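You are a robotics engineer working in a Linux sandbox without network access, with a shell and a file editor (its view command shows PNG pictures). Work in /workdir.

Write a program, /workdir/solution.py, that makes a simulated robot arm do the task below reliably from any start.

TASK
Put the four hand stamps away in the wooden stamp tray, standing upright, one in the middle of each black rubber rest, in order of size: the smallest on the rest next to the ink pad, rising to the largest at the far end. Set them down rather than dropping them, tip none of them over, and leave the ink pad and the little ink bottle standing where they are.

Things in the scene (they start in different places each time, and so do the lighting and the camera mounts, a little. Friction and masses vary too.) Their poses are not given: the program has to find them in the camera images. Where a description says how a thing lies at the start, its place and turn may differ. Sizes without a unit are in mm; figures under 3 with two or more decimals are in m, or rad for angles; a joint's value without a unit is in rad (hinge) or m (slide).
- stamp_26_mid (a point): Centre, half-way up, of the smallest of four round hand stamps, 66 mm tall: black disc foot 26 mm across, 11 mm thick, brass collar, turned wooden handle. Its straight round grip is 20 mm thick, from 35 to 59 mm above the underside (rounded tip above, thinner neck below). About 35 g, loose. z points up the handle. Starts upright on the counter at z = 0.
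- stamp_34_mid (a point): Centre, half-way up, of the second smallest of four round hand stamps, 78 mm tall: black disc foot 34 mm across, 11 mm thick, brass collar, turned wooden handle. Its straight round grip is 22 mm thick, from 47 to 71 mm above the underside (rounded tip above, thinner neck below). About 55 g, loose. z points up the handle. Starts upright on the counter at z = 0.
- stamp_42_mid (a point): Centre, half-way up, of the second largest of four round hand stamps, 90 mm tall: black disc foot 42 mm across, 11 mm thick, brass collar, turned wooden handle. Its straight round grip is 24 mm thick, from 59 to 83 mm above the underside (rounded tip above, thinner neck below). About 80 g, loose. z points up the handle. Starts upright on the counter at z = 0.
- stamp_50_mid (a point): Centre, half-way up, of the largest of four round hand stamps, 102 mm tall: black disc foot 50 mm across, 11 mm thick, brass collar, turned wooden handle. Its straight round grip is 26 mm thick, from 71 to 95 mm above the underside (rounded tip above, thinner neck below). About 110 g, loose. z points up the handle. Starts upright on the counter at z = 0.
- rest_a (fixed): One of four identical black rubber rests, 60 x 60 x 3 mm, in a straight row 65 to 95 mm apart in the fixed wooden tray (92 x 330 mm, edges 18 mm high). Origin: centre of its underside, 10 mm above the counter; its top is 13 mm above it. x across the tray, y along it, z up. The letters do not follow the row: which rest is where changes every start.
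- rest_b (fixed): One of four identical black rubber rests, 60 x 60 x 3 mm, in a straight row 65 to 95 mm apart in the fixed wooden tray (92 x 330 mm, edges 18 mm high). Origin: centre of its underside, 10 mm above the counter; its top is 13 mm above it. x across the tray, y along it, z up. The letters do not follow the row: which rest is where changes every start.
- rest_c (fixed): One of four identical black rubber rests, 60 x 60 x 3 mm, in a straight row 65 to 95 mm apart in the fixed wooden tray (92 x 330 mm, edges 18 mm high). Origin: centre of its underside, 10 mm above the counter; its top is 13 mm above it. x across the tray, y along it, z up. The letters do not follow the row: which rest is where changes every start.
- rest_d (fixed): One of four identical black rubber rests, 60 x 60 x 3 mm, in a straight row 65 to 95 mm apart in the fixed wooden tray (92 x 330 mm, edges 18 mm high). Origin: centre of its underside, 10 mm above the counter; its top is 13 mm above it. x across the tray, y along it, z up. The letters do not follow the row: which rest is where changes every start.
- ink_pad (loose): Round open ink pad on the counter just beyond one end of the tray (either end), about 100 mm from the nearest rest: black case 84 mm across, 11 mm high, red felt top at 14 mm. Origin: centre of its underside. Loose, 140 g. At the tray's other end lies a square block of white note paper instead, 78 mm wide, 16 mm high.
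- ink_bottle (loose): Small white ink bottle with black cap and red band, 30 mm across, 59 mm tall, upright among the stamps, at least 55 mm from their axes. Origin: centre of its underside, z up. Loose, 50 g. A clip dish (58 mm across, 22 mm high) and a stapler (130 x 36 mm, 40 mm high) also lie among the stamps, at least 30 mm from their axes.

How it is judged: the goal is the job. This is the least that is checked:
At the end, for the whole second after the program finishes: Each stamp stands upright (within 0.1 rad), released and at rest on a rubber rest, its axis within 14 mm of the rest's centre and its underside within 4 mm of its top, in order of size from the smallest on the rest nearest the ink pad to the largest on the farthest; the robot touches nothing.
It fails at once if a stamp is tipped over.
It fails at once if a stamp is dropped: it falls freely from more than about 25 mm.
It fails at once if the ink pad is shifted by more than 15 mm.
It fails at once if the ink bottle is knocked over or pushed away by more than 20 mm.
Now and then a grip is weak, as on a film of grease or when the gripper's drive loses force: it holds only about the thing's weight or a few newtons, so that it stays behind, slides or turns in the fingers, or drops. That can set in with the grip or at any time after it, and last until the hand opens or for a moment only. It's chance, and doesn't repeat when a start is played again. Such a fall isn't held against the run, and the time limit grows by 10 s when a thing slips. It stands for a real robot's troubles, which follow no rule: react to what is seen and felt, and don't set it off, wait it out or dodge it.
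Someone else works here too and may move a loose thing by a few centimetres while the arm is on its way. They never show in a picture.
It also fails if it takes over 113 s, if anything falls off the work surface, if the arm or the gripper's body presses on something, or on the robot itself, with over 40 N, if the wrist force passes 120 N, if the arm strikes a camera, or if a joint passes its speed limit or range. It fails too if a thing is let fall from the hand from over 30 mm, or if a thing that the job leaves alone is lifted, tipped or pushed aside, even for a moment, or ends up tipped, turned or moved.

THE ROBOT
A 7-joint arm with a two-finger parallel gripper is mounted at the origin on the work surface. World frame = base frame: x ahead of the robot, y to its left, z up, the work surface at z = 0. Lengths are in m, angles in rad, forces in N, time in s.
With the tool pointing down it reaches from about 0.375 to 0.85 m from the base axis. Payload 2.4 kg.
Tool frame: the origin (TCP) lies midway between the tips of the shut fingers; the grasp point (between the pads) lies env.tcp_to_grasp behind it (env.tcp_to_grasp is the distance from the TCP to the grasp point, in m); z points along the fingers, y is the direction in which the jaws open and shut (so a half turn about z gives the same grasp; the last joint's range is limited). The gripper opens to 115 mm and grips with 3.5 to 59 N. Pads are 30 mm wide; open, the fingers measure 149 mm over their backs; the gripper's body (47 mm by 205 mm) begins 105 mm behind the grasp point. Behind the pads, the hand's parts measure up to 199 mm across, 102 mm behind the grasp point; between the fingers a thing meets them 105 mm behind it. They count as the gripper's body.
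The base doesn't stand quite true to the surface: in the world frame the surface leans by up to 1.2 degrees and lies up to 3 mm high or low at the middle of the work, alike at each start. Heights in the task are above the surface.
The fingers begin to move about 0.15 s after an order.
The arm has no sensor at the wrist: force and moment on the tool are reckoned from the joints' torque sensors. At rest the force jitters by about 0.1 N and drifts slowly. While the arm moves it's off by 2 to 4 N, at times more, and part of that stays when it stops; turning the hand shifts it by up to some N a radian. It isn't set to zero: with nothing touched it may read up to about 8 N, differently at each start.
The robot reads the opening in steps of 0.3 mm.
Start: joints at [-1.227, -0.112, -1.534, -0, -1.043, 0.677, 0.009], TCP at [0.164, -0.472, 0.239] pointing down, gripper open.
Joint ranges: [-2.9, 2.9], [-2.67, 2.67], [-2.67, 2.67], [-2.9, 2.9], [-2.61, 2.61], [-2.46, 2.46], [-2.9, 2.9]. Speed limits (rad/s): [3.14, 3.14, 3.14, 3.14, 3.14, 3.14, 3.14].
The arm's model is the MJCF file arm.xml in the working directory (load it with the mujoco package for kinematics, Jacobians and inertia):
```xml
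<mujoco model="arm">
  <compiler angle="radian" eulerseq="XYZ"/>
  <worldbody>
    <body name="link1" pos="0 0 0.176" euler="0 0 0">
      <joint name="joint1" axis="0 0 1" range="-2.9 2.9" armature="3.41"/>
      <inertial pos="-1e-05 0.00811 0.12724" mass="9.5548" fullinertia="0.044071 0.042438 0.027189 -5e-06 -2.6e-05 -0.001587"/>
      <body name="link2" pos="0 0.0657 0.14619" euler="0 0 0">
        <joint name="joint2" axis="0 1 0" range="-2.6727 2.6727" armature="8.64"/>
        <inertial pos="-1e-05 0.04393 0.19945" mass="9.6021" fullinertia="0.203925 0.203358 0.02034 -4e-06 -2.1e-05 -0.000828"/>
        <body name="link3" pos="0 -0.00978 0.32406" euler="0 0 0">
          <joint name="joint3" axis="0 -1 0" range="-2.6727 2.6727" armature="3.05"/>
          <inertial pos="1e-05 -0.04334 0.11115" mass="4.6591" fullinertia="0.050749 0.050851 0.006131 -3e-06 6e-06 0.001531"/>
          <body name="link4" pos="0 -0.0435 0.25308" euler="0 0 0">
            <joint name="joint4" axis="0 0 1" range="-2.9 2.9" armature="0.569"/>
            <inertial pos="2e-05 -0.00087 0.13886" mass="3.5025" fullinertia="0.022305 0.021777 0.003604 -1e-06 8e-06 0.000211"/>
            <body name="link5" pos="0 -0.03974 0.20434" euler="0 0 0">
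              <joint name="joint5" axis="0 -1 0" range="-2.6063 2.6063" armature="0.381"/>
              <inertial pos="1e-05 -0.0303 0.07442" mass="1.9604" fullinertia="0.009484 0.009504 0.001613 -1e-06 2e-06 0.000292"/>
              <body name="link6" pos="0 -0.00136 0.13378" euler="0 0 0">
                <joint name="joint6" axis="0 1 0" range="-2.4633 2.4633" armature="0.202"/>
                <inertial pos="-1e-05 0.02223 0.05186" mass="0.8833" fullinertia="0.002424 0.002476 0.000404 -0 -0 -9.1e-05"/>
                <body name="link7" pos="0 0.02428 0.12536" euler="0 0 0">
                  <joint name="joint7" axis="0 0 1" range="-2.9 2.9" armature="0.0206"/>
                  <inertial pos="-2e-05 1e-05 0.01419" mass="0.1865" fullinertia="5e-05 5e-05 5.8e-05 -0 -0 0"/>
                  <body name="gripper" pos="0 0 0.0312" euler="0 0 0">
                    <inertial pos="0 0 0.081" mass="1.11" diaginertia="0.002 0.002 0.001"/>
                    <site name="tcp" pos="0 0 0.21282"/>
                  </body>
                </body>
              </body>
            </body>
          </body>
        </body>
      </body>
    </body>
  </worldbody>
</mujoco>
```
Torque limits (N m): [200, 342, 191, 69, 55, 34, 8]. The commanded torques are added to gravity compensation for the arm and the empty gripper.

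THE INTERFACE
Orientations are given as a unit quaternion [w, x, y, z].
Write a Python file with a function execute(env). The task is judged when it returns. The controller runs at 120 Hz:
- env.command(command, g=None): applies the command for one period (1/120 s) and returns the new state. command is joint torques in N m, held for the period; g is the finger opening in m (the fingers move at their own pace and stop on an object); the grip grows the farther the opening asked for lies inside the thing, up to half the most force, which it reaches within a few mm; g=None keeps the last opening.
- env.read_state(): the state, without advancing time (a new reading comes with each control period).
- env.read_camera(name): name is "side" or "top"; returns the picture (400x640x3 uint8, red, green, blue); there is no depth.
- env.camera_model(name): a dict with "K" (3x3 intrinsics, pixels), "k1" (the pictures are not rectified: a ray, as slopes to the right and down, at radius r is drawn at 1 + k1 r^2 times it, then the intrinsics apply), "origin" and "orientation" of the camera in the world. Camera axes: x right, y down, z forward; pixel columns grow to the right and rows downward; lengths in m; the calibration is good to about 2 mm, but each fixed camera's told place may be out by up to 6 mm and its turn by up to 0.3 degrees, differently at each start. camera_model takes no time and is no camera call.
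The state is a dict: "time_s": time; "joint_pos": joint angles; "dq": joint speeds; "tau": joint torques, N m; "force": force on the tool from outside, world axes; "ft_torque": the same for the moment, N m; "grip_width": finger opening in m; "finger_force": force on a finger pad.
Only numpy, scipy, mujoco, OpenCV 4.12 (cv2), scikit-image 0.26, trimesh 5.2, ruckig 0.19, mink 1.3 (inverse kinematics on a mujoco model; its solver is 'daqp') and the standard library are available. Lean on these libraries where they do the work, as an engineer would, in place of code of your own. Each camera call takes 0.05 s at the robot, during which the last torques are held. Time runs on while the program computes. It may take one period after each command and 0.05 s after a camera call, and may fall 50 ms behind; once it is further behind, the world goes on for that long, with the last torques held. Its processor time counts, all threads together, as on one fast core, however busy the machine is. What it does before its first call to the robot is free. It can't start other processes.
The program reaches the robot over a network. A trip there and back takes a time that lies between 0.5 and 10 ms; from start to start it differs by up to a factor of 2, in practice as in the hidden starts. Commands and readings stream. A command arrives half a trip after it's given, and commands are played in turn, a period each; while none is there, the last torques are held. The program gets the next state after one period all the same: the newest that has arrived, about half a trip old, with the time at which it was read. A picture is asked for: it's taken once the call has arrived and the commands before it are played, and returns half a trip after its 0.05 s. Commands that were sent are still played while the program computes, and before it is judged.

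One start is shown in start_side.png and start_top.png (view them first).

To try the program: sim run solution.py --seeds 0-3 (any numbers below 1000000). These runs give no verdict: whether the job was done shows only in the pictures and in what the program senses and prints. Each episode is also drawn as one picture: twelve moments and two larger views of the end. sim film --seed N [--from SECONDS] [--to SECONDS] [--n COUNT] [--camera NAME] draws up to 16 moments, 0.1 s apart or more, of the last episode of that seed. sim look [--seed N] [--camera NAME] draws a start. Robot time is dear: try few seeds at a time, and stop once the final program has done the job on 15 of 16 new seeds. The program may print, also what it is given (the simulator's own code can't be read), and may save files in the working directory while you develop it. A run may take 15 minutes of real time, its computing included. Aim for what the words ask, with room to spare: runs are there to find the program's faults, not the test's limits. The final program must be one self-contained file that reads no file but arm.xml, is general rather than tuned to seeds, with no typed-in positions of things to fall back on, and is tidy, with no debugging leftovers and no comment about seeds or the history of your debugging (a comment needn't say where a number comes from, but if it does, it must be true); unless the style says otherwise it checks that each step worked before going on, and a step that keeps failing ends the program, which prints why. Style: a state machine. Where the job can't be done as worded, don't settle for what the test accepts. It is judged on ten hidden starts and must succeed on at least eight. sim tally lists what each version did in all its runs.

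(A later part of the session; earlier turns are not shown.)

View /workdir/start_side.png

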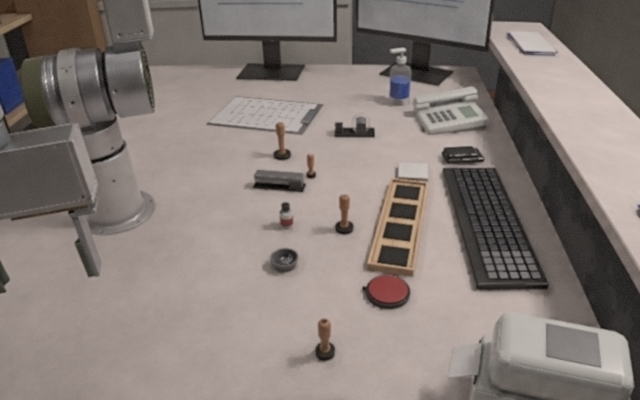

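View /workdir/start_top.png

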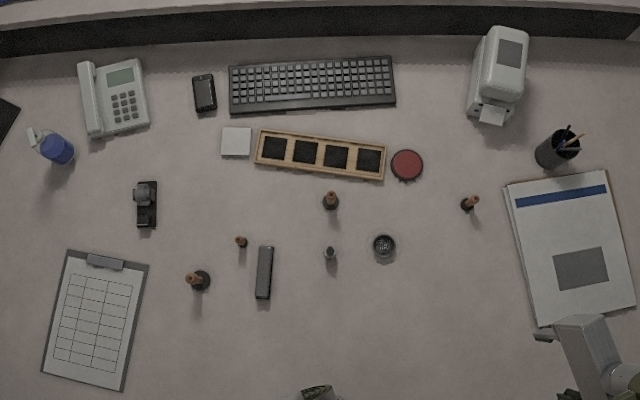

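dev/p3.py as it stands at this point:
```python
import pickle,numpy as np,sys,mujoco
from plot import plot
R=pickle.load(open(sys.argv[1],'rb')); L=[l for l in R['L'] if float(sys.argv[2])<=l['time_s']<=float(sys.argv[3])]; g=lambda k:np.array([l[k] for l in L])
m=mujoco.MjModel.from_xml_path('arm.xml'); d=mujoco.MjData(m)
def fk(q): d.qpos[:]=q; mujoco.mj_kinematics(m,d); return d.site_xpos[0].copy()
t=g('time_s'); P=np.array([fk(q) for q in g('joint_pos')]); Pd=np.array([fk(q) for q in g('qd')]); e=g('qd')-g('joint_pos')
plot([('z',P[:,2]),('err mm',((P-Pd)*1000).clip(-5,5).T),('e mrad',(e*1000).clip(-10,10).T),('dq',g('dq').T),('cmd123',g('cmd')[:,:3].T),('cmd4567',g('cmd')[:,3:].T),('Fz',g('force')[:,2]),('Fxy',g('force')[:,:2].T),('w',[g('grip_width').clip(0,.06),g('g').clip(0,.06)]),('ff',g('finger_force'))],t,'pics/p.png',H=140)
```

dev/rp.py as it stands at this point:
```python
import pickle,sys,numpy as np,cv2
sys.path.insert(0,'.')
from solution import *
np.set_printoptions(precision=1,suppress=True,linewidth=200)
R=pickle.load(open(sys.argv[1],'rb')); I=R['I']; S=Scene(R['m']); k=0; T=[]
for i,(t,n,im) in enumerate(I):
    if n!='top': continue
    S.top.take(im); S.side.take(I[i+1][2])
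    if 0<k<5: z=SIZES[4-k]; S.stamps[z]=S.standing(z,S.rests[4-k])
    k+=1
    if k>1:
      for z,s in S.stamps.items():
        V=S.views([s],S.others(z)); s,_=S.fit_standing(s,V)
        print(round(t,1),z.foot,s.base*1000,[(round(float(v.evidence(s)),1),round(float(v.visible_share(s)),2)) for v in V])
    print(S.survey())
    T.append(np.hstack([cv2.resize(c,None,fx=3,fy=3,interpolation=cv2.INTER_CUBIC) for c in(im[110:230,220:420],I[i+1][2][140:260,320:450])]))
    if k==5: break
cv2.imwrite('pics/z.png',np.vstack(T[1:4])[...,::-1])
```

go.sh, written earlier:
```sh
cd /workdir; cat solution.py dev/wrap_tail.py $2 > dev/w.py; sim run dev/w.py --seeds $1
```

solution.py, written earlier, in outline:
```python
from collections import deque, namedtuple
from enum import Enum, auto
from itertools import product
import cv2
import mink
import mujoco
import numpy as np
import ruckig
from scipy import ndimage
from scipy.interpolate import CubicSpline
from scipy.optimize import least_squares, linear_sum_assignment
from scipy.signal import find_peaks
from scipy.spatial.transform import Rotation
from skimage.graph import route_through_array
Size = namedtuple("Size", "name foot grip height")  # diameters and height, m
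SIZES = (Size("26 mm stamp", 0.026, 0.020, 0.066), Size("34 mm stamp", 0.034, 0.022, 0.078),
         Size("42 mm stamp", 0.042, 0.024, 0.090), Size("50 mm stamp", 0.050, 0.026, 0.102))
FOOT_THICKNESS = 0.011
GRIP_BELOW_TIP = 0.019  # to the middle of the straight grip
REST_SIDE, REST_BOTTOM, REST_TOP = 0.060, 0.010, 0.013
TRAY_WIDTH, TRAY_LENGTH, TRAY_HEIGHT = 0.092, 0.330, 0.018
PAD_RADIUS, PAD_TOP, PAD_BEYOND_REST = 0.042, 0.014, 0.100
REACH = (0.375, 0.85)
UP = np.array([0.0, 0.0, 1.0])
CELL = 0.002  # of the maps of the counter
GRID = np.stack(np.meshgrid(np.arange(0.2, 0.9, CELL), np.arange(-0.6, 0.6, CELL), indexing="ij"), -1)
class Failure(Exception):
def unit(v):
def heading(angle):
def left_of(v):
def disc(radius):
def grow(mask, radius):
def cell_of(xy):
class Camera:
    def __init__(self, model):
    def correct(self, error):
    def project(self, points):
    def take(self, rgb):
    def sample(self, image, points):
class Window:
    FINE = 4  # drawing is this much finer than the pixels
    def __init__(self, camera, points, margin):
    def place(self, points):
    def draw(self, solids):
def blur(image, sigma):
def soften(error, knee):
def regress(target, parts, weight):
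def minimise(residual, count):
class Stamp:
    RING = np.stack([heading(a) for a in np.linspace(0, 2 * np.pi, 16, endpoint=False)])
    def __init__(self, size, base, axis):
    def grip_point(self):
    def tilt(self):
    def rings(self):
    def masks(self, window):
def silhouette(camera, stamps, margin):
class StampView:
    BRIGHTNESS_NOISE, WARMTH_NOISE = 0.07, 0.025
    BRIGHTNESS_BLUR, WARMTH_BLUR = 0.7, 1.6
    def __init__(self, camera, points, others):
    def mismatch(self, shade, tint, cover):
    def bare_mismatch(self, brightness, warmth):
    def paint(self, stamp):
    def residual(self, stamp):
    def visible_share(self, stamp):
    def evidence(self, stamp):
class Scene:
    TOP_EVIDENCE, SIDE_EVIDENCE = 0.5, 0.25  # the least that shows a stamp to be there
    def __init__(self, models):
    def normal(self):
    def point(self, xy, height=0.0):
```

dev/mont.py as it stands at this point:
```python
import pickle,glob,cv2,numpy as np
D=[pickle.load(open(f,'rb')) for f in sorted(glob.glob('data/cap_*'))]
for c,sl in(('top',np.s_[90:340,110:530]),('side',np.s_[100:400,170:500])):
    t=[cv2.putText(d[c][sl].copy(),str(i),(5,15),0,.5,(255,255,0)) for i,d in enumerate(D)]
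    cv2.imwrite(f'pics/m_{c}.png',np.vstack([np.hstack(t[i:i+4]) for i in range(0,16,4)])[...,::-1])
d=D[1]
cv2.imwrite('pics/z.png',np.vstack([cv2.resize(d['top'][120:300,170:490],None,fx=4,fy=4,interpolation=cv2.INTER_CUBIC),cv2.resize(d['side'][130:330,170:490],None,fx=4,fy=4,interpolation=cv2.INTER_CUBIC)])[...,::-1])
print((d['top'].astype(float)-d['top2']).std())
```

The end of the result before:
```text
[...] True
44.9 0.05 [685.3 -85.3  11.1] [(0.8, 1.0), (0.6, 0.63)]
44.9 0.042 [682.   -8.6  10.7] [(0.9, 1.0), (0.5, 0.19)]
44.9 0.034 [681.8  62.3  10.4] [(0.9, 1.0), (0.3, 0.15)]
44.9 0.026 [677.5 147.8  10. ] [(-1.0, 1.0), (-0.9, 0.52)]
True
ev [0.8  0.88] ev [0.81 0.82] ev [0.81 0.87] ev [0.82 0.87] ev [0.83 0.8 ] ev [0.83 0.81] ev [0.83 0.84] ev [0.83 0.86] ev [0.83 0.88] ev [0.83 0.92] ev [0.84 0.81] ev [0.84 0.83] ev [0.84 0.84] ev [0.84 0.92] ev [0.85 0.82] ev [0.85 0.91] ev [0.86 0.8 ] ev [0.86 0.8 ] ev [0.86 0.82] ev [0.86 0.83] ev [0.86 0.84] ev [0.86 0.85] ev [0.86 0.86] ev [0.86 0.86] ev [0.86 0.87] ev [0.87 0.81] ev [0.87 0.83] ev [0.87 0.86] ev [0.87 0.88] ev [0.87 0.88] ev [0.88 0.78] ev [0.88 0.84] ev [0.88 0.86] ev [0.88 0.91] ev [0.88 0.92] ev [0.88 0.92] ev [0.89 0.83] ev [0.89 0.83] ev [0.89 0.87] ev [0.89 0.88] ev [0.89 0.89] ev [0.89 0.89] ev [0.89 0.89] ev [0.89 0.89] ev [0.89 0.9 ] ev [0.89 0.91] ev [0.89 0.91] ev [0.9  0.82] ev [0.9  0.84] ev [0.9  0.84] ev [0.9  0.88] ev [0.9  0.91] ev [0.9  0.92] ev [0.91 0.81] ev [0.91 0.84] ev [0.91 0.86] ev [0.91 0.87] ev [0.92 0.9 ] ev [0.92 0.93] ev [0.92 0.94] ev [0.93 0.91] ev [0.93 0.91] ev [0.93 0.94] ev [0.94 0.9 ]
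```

```bash
cd /workdir; time bash dev/go.sh 1-4
```

```text
seed 1: ran (57.36 s, 1.15 s of it while the program computed)
  peaks (forces smoothed over 0.04 s; joint_speed as a share of its limit): {'wrist_N': 5.36, 'joint_speed': 0.34}
  printed:
      0.9 s    plan 50 mm stamp tilt 0.01 pick [ 0.48  -0.179  0.083  0.23   0.   ] open 0.056 place [0.56  0.121 0.094 0.23  0.   ] carry 0.045 off [0. 0.] miss []
     10.9 s  set down the 50 mm stamp, touch at -2.7 mm
     14.3 s    plan 42 mm stamp tilt 0.01 pick [0.479 0.048 0.07  0.23  0.   ] open 0.054 place [0.577 0.047 0.082 0.23  0.   ] carry 0.045 off [0.3 0.1] miss [(0.8)]
     23.5 s  set down the 42 mm stamp, touch at -0.5 mm
     26.9 s    plan 34 mm stamp tilt 0.01 pick [0.473 0.338 0.057 0.404 0.   ] open 0.052 place [ 0.598 -0.039  0.07   0.23   0.   ] carry 0.076 off [0.7 0.2] miss [(0.7), (0.8)]
     39.7 s  set down the 34 mm stamp, touch at +2.1 mm
     43.0 s    plan 26 mm stamp tilt 0.01 pick [ 0.453 -0.047  0.047  0.23   0.   ] open 0.050 place [ 0.614 -0.112  0.059  0.23   0.   ] carry 0.045 off [ 0.7 -0.1] miss [(1.7), (0.7), (0.7)]
     52.6 s  set down the 26 mm stamp, touch at -0.5 mm
     55.8 s  done; off centre by 1.1, 1.7, 0.7, 0.7 mm
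    /workdir/data/run_8570031077.pkl
seed 2: ran (66.39 s, 1.33 s of it while the program computed)
  peaks (forces smoothed over 0.04 s; joint_speed as a share of its limit): {'wrist_N': 6.52, 'joint_speed': 0.39}; upsets: ['stamp_26 was moved 19 mm at 17.4 s']
  printed:
      0.9 s    plan 50 mm stamp tilt 0.01 pick [ 0.541  0.31   0.08  -0.151  0.   ] open 0.056 place [ 0.571 -0.129  0.097 -0.151  0.   ] carry 0.045 off [0. 0.] miss []
     13.2 s  set down the 50 mm stamp, touch at +0.4 mm
     16.4 s    plan 42 mm stamp tilt 0.01 pick [ 0.443 -0.091  0.072 -0.151  0.   ] open 0.054 place [ 0.582 -0.05   0.084 -0.151  0.   ] carry 0.076 off [-1.8  0.3] miss [(2.8)]
     19.2 s  something has been moved; looking again
     22.4 s    plan 42 mm stamp tilt 0.01 pick [ 0.443 -0.091  0.072 -0.151  0.   ] open 0.054 place [ 0.582 -0.05   0.084 -0.151  0.   ] carry 0.068 off [-1.8  0.3] miss [(2.5)]
     32.4 s  set down the 42 mm stamp, touch at -1.9 mm
     35.7 s    plan 34 mm stamp tilt 0.01 pick [ 0.484  0.053  0.059 -0.151  0.   ] open 0.052 place [ 0.594  0.029  0.071 -0.151  0.   ] carry 0.060 off [-2.   0.3] miss [(0.7), (2.5)]
     46.0 s  set down the 34 mm stamp, touch at -1.5 mm
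     49.5 s    plan 26 mm stamp tilt 0.01 pick [ 0.353 -0.282  0.051 -0.151  0.   ] open 0.050 place [ 0.608  0.109  0.059 -0.151  0.   ] carry 0.045 off [-2.3  0.4] miss [(2.0), (1.3), (2.5)]
     61.0 s  set down the 26 mm stamp, touch at -4.0 mm
     64.8 s  done; off centre by 0.7, 2.9, 1.3, 2.5 mm
    /workdir/data/run_8578622116.pkl
seed 3: ran (62.14 s, 1.15 s of it while the program computed)
  peaks (forces smoothed over 0.04 s; joint_speed as a share of its limit): {'wrist_N': 5.29, 'joint_speed': 0.4}; upsets: ['stamp_26 was moved 25 mm at 18.9 s']
  printed:
      0.9 s    plan 50 mm stamp tilt 0.02 pick [ 0.426 -0.141  0.086 -0.342  0.   ] open 0.056 place [ 0.673 -0.02   0.094 -0.342  0.   ] carry 0.045 off [0. 0.] miss []
     11.0 s  set down the 50 mm stamp, touch at -0.3 mm
     14.6 s    plan 42 mm stamp tilt 0.02 pick [ 0.514  0.019  0.071 -0.517  0.   ] open 0.054 place [ 0.646 -0.097  0.084 -0.342  0.   ] carry 0.045 off [ 0.3 -0.1] miss [(0.8)]
     25.2 s  set down the 42 mm stamp, touch at -0.7 mm
     28.7 s    plan 34 mm stamp tilt 0.02 pick [ 0.38  -0.321  0.066 -0.342  0.   ] open 0.052 place [ 0.618 -0.178  0.073 -0.342  0.   ] carry 0.045 off [-0.4  0.2] miss [(1.5), (0.8)]
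     39.5 s  set down the 34 mm stamp, touch at -0.2 mm
     42.9 s    plan 26 mm stamp tilt 0.02 pick [0.426 0.329 0.043 2.625 0.   ] open 0.050 place [ 0.59  -0.248  0.063  2.799  0.   ] carry 0.076 off [-0.5  0.2] miss [(0.9), (1.6), (0.8)]
     57.3 s  set down the 26 mm stamp, touch at -2.2 mm
     60.5 s  done; off centre by 2.3, 0.4, 1.6, 0.8 mm
    /workdir/data/run_8574583914.pkl
seed 4: ran (40.65 s, 1.9 s of it while the program computed)
  peaks (forces smoothed over 0.04 s; joint_speed as a share of its limit): {'wrist_N': 4.91, 'joint_speed': 0.37}
  printed:
      0.9 s    plan 50 mm stamp tilt 0.01 pick [ 0.486 -0.259  0.085 -0.151  0.   ] open 0.056 place [ 0.619 -0.214  0.096 -0.151  0.   ] carry 0.045 off [0. 0.] miss []
     10.5 s  set down the 50 mm stamp, touch at -0.7 mm
     13.6 s    plan 42 mm stamp tilt 0.01 pick [ 0.46  -0.114  0.073 -0.151  0.   ] open 0.054 place [ 0.632 -0.133  0.084 -0.151  0.   ] carry 0.045 off [ 1.4 -0.2] miss [(2.1)]
     19.2 s  the 42 mm stamp slipped out of the fingers; looking again
     23.0 s    plan 42 mm stamp tilt 0.01 pick [ 0.46  -0.114  0.073 -0.151  0.   ] open 0.054 place [ 0.632 -0.133  0.084 -0.151  0.   ] carry 0.045 off [ 1.4 -0.2] miss [(2.1)]
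     33.1 s  set down the 42 mm stamp, touch at -0.5 mm
     39.1 s  giving up in SURVEY: cannot find the 50 mm stamp
    /workdir/data/run_8564490554.pkl
seed 1 drawn, picture: /workdir/pics/film_22_1.png
seed 2 drawn, picture: /workdir/pics/film_22_2.png
seed 3 drawn, picture: /workdir/pics/film_22_3.png
seed 4 drawn, picture: /workdir/pics/film_22_4.png
4 run

real	1m4.260s
user	0m0.053s
sys	0m0.009s
```

```bash
cd /workdir; python dev/p3.py data/run_8564490554.pkl 16 21; cat > dev/show.py <<'E'
import pickle,sys,numpy as np,cv2
R=pickle.load(open(sys.argv[1],'rb')); I=R['I']; a,b=map(float,sys.argv[2:4]); T=[]
for i,(t,n,im) in enumerate(I):
    if n=='top' and a<=t<=b:
        T.append(cv2.putText(np.hstack([cv2.resize(c,None,fx=2.2,fy=2.2,interpolation=cv2.INTER_CUBIC) for c in(im[100:320,140:520],I[i+1][2][110:330,220:480])]),'%.1f'%t,(5,20),0,.7,(255,255,0)))
cv2.imwrite('pics/z.png',np.vstack(T[:4])[...,::-1])
E
python dev/show.py data/run_8564490554.pkl 13 37
```

View /workdir/pics/p.png

View /workdir/pics/z.png

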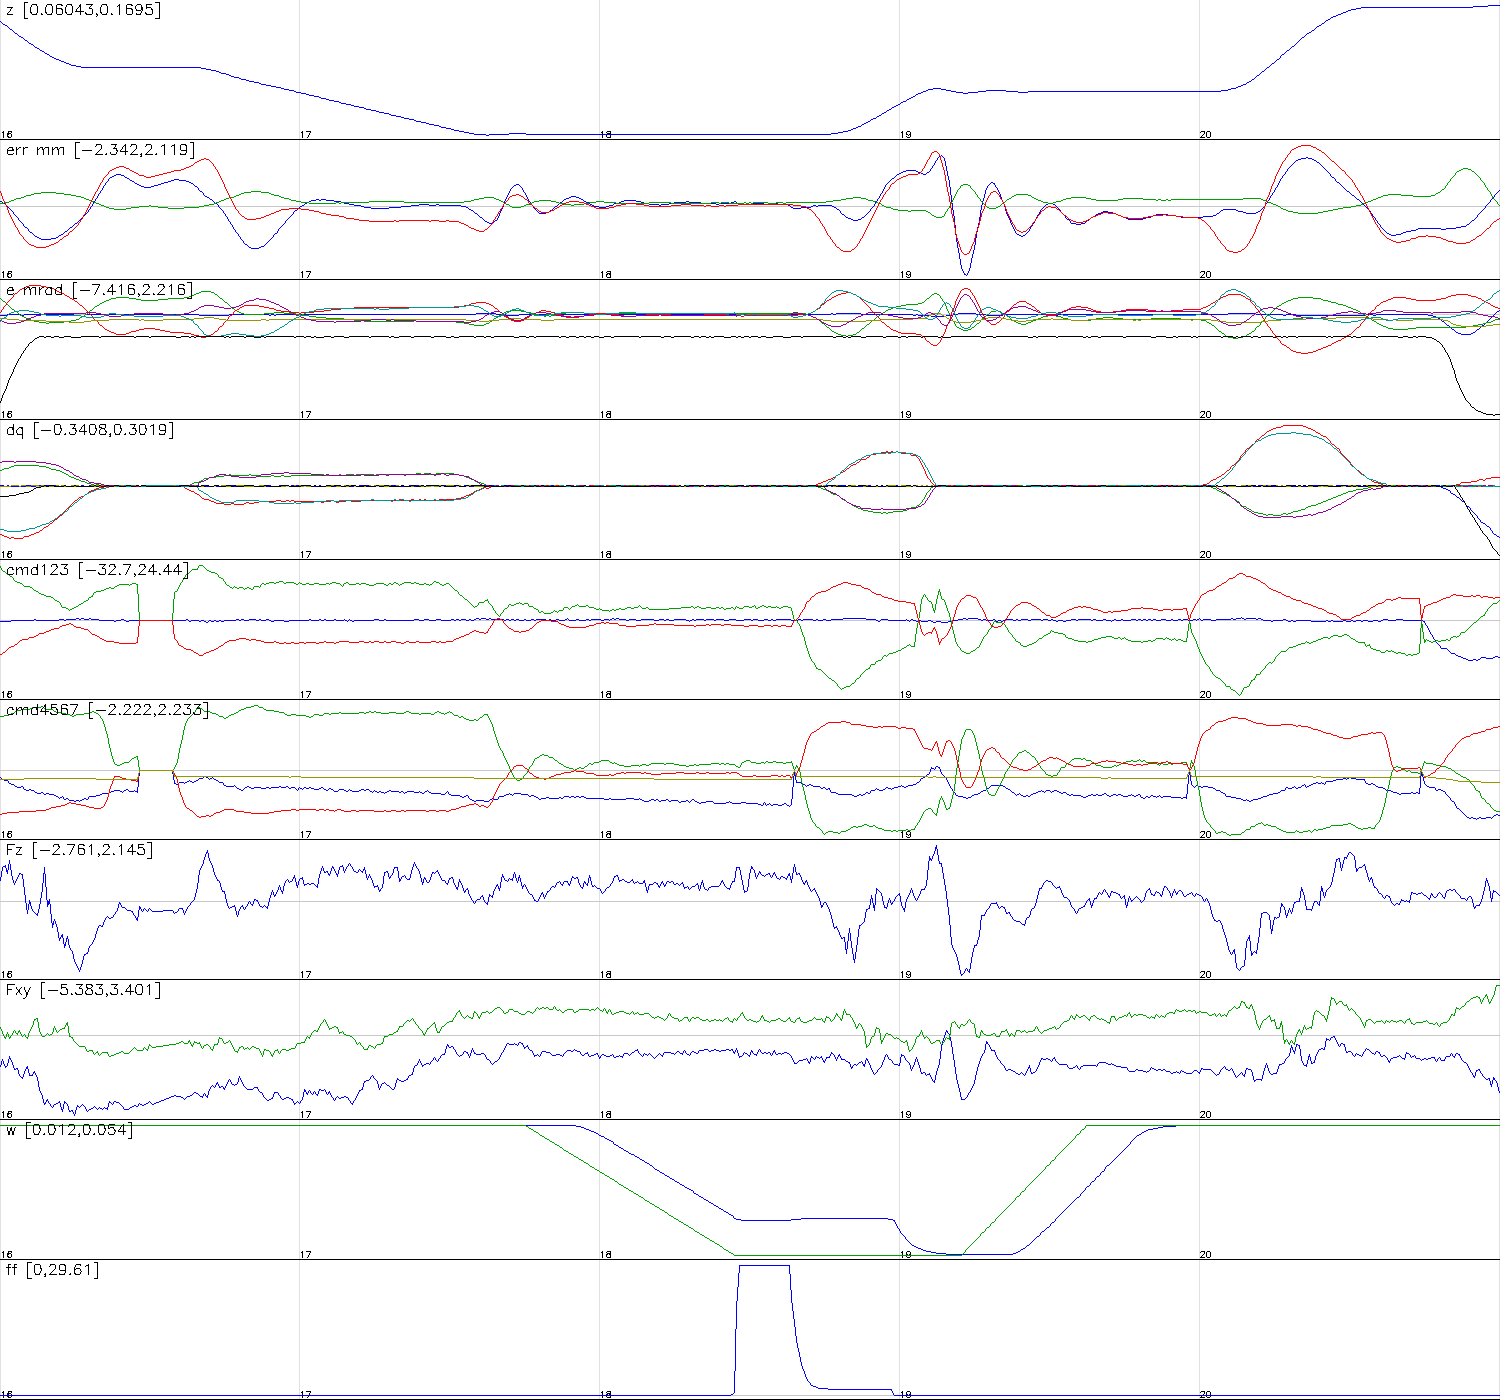

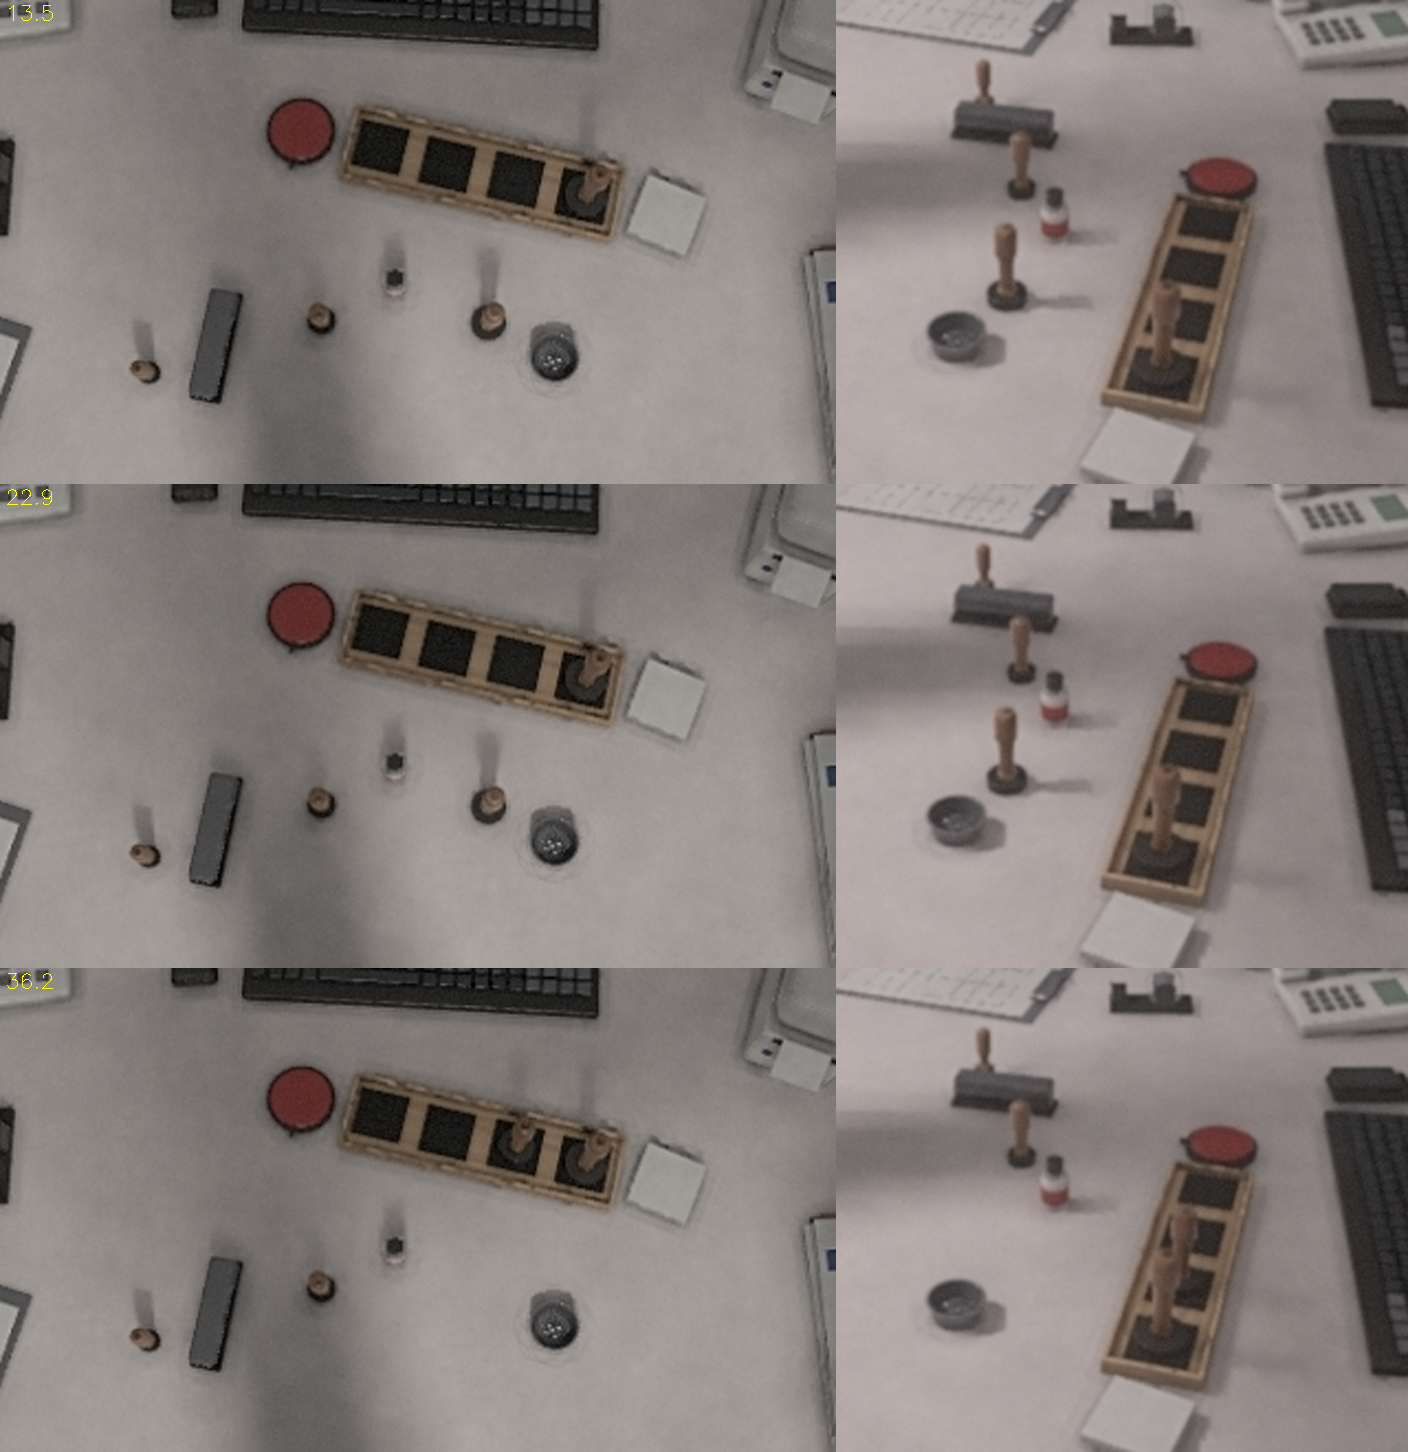

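```bash
cd /workdir; cat > dev/rp.py <<'E'
import pickle,sys,numpy as np,cv2
sys.path.insert(0,'.')
from solution import *
np.set_printoptions(precision=1,suppress=True,linewidth=200)
for f in sys.argv[1:]:
  R=pickle.load(open(f,'rb')); I=R['I']; S=Scene(R['m']); print(f)
  for i,(t,n,im) in enumerate(I):
    if n!='top': continue
    S.top.take(im); S.side.take(I[i+1][2])
    old=dict(S.stamps); ok=S.survey(); o=[]
    for z in SIZES:
        s=S.stamps.get(z,old.get(z))
        if s is None: continue
        V=S.views([s],S.others(z))
        o.append(f"{'' if z in S.stamps else '!'}{s.base*1000} t{s.tilt:.2f} "+' '.join(f'{v.evidence(s):.2f}/{v.visible_share(s):.1f}/{v.bare_mismatch(*v.paint(s)[:2]):.0f}' for v in V))
    print(round(t,1),ok,*o,sep=' | ')
E
python dev/rp.py data/run_8564490554.pkl data/run_8578622116.pkl  data/run_8570031077.pkl data/run_8574583914.pkl
```

```text
data/run_8564490554.pkl
0.1 | True | [364.3 264.9   0.3] t0.01 0.86/1.0/1811 0.81/1.0/2425 | [442.6  76.    0.5] t0.01 0.92/1.0/2448 0.93/1.0/4731 | [ 459.2 -114.6    1.5] t0.01 0.90/1.0/2950 0.81/1.0/7289 | [ 485.4 -259.     2.1] t0.01 0.87/1.0/4959 0.88/1.0/11849
13.5 | True | [364.2 264.9   0.3] t0.01 0.86/1.0/1804 0.81/1.0/2417 | [442.6  76.    0.5] t0.01 0.91/1.0/2449 0.92/1.0/4720 | [ 458.8 -114.3    1.5] t0.01 0.91/1.0/2942 0.81/1.0/7345 | [ 616.7 -215.1   13.3] t0.01 0.88/1.0/3543 0.32/1.0/8578
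22.9 | True | [364.2 264.9   0.3] t0.01 0.86/1.0/1801 0.81/1.0/2432 | [442.6  76.    0.5] t0.01 0.92/1.0/2429 0.92/1.0/4737 | [ 459.2 -114.3    1.5] t0.01 0.91/1.0/2932 0.81/1.0/7288 | [ 616.7 -215.1   13.3] t0.01 0.87/1.0/3533 0.33/1.0/8629
36.2 | False | [364.2 264.9   0.3] t0.01 0.87/1.0/1816 0.81/1.0/2414 | [442.6  76.    0.5] t0.01 0.92/1.0/2442 0.93/1.0/4713 | [ 627.7 -133.8   12.6] t0.01 0.89/1.0/2952 0.78/1.0/6265 | ![ 616.7 -215.1   13.3] t0.01 0.88/1.0/3513 -0.06/0.7/4552
37.2 | False | [364.2 264.9   0.3] t0.01 0.87/1.0/1825 0.82/1.0/2437 | [442.6  76.    0.5] t0.01 0.92/1.0/2442 0.93/1.0/4703 | [ 628.6 -133.9   12.6] t0.01 0.91/1.0/2960 0.79/1.0/6146
38.2 | False | [364.2 264.9   0.3] t0.01 0.87/1.0/1823 0.82/1.0/2441 | [442.6  76.    0.5] t0.01 0.92/1.0/2465 0.92/1.0/4692 | [ 628.6 -133.9   12.6] t0.01 0.91/1.0/2942 0.79/1.0/6168
data/run_8578622116.pkl
0.1 | True | [ 335.6 -273.5    3.6] t0.01 0.90/1.0/2269 0.88/1.0/6621 | [484.1  52.2  -0.2] t0.01 0.89/1.0/2690 0.84/1.0/5261 | [442.9 -92.    1.4] t0.01 0.89/1.0/3635 0.90/1.0/8645 | [540.2 309.5  -3. ] t0.01 0.91/1.0/5017 0.87/1.0/6161
16.2 | True | [ 335.6 -273.5    3.6] t0.01 0.90/1.0/2270 0.88/1.0/6615 | [484.1  52.   -0.2] t0.01 0.89/1.0/2711 0.84/1.0/5243 | [442.9 -92.    1.4] t0.01 0.90/1.0/3624 0.90/1.0/8618 | [ 573.2 -128.    14.1] t0.01 0.84/1.0/3305 0.77/1.0/6275
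22.2 | True | [ 352.3 -282.1    3.7] t0.01 0.85/1.0/2346 0.89/1.0/6897 | [484.1  52.   -0.2] t0.01 0.90/1.0/2691 0.84/1.0/5201 | [442.9 -92.    1.4] t0.01 0.89/1.0/3634 0.90/1.0/8588 | [ 573.2 -128.    14.1] t0.01 0.84/1.0/3301 0.77/1.0/6257
35.6 | True | [ 352.3 -282.1    3.7] t0.01 0.85/1.0/2346 0.90/1.0/6885 | [484.1  52.   -0.2] t0.01 0.89/1.0/2664 0.84/1.0/5172 | [581.9 -50.6  13.3] t0.01 0.85/1.0/2815 0.75/0.6/2680 | [ 573.1 -128.3   14.1] t0.01 0.83/1.0/3193 0.65/0.7/3131
49.4 | True | [ 352.3 -282.3    3.7] t0.01 0.85/1.0/2348 0.90/1.0/6851 | [595.3  30.2  12.4] t0.01 0.87/1.0/2043 0.83/0.7/2365 | [582.6 -50.3  13.3] t0.01 0.87/1.0/2858 0.68/0.4/1168 | [ 573.1 -128.3   14.1] t0.01 0.83/1.0/3154 0.65/0.7/3150
64.6 | True | [608.3 108.3  11.6] t0.01 0.92/1.0/1822 0.48/0.7/511 | [595.5  30.4  12.4] t0.01 0.88/1.0/2064 0.80/0.4/1008 | [582.6 -50.3  13.3] t0.01 0.87/1.0/2841 0.67/0.4/1158 | [ 573.1 -128.3   14.1] t0.01 0.83/1.0/3132 0.65/0.7/3134
data/run_8570031077.pkl
0.1 | True | [453.  -47.8  -0.3] t0.01 0.83/1.0/1337 0.83/0.8/3229 | [473.  338.2  -2.2] t0.01 0.85/1.0/2575 0.87/1.0/3332 | [478.2  47.8  -1. ] t0.01 0.88/1.0/3121 0.85/1.0/6273 | [ 479.7 -179.7   -0. ] t0.01 0.89/1.0/4702 0.88/0.9/9502
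14.2 | True | [452.5 -47.6  -0.3] t0.01 0.84/1.0/1315 0.80/1.0/3724 | [472.7 337.7  -2.2] t0.01 0.86/1.0/2587 0.87/1.0/3337 | [478.2  47.8  -1. ] t0.01 0.88/1.0/3111 0.86/1.0/6316 | [559.  119.3  11. ] t0.01 0.87/1.0/3165 0.65/1.0/5084
26.7 | True | [452.5 -47.6  -0.3] t0.01 0.84/1.0/1326 0.80/1.0/3714 | [472.7 337.7  -2.2] t0.01 0.86/1.0/2576 0.87/1.0/3332 | [575.9  47.5  11.2] t0.01 0.90/1.0/2929 0.40/0.6/936 | [559.  119.3  11. ] t0.01 0.88/1.0/3209 0.72/0.6/3954
42.8 | True | [452.5 -47.6  -0.3] t0.01 0.84/1.0/1318 0.80/1.0/3700 | [597.1 -37.1  11.4] t0.01 0.90/1.0/2681 0.68/0.7/1193 | [576.4  47.6  11.2] t0.01 0.91/1.0/2921 0.47/0.4/744 | [559.  119.3  11. ] t0.01 0.88/1.0/3176 0.72/0.6/3943
55.6 | True | [ 614.5 -112.7   11.5] t0.01 0.94/1.0/2160 0.98/0.8/1627 | [597.2 -37.2  11.3] t0.01 0.90/1.0/2676 0.68/0.6/1098 | [576.4  47.6  11.2] t0.01 0.91/1.0/2925 0.48/0.4/732 | [559.3 119.8  11. ] t0.01 0.89/1.0/3172 0.71/0.6/3914
data/run_8574583914.pkl
0.1 | True | [438.  307.   -3.4] t0.02 0.87/1.0/1782 0.78/1.0/2461 | [ 379.5 -322.3    6.7] t0.02 0.87/1.0/2821 0.87/1.0/8773 | [513.5  18.   -0.2] t0.02 0.86/1.0/3091 0.80/1.0/6621 | [ 425.3 -141.9    3.4] t0.02 0.86/1.0/4429 0.86/1.0/10971
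14.4 | True | [438.  307.   -3.4] t0.02 0.87/1.0/1764 0.78/1.0/2452 | [ 379.5 -322.3    6.7] t0.02 0.87/1.0/2826 0.87/1.0/8772 | [513.5  18.   -0.2] t0.02 0.86/1.0/3102 0.81/1.0/6678 | [671.2 -22.1  11.2] t0.02 0.67/1.0/2374 0.79/1.0/6810
28.5 | True | [425.  327.8  -3.5] t0.02 0.88/1.0/1728 0.80/1.0/2364 | [ 379.5 -322.3    6.7] t0.02 0.87/1.0/2819 0.88/1.0/8764 | [647.  -97.8  12.7] t0.02 0.73/1.0/2061 0.50/0.7/2015 | [671.2 -22.1  11.2] t0.02 0.66/1.0/2356 0.83/0.8/6157
42.7 | True | [424.9 328.1  -3.5] t0.02 0.88/1.0/1747 0.80/1.0/2338 | [ 618.  -178.2   14.3] t0.02 0.83/1.0/2358 0.59/0.9/2877 | [647.  -97.9  12.7] t0.02 0.73/1.0/2041 0.52/0.6/1808 | [671.2 -22.1  11.2] t0.02 0.66/1.0/2347 0.83/0.8/6130
60.4 | True | [ 590.5 -247.1   15.7] t0.02 0.89/1.0/1888 0.75/1.0/3187 | [ 618.  -178.1   14.3] t0.02 0.83/1.0/2354 0.63/0.8/2870 | [647.  -97.9  12.7] t0.02 0.75/1.0/2030 0.53/0.6/1828 | [671.5 -21.7  11.2] t0.02 0.66/1.0/2358 0.83/0.8/6152
```

```bash
cd /workdir; cat > dev/vw.py <<'E'
import pickle,sys,numpy as np,cv2
sys.path.insert(0,'.')
from solution import *
rows=[]
for f in sys.argv[1:]:
  R=pickle.load(open(f,'rb')); I=R['I']; S=Scene(R['m']); k=0
  for i,(t,n,im) in enumerate(I):
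    if n!='top': continue
    S.top.take(im); S.side.take(I[i+1][2]); S.survey(); k+=1
    if k==2: break
  s=S.stamps[SIZES[3]]
  for v in S.views([s],S.others(s.size)):
    b,w,c=v.paint(s)
    rows.append(np.hstack([cv2.resize(cv2.applyColorMap((x.clip(0,1)*255).astype(np.uint8),cv2.COLORMAP_TURBO),(200,300),interpolation=0) for x in(v.seen[...,0]/1.2,b/1.2,v.behind[...,0]/1.2,v.seen[...,1]*2,w*2,v.behind[...,1]*2)]))
cv2.imwrite('pics/z.png',np.vstack(rows))
E
python dev/vw.py data/run_8564490554.pkl data/run_8574583914.pkl
```

View /workdir/pics/z.png

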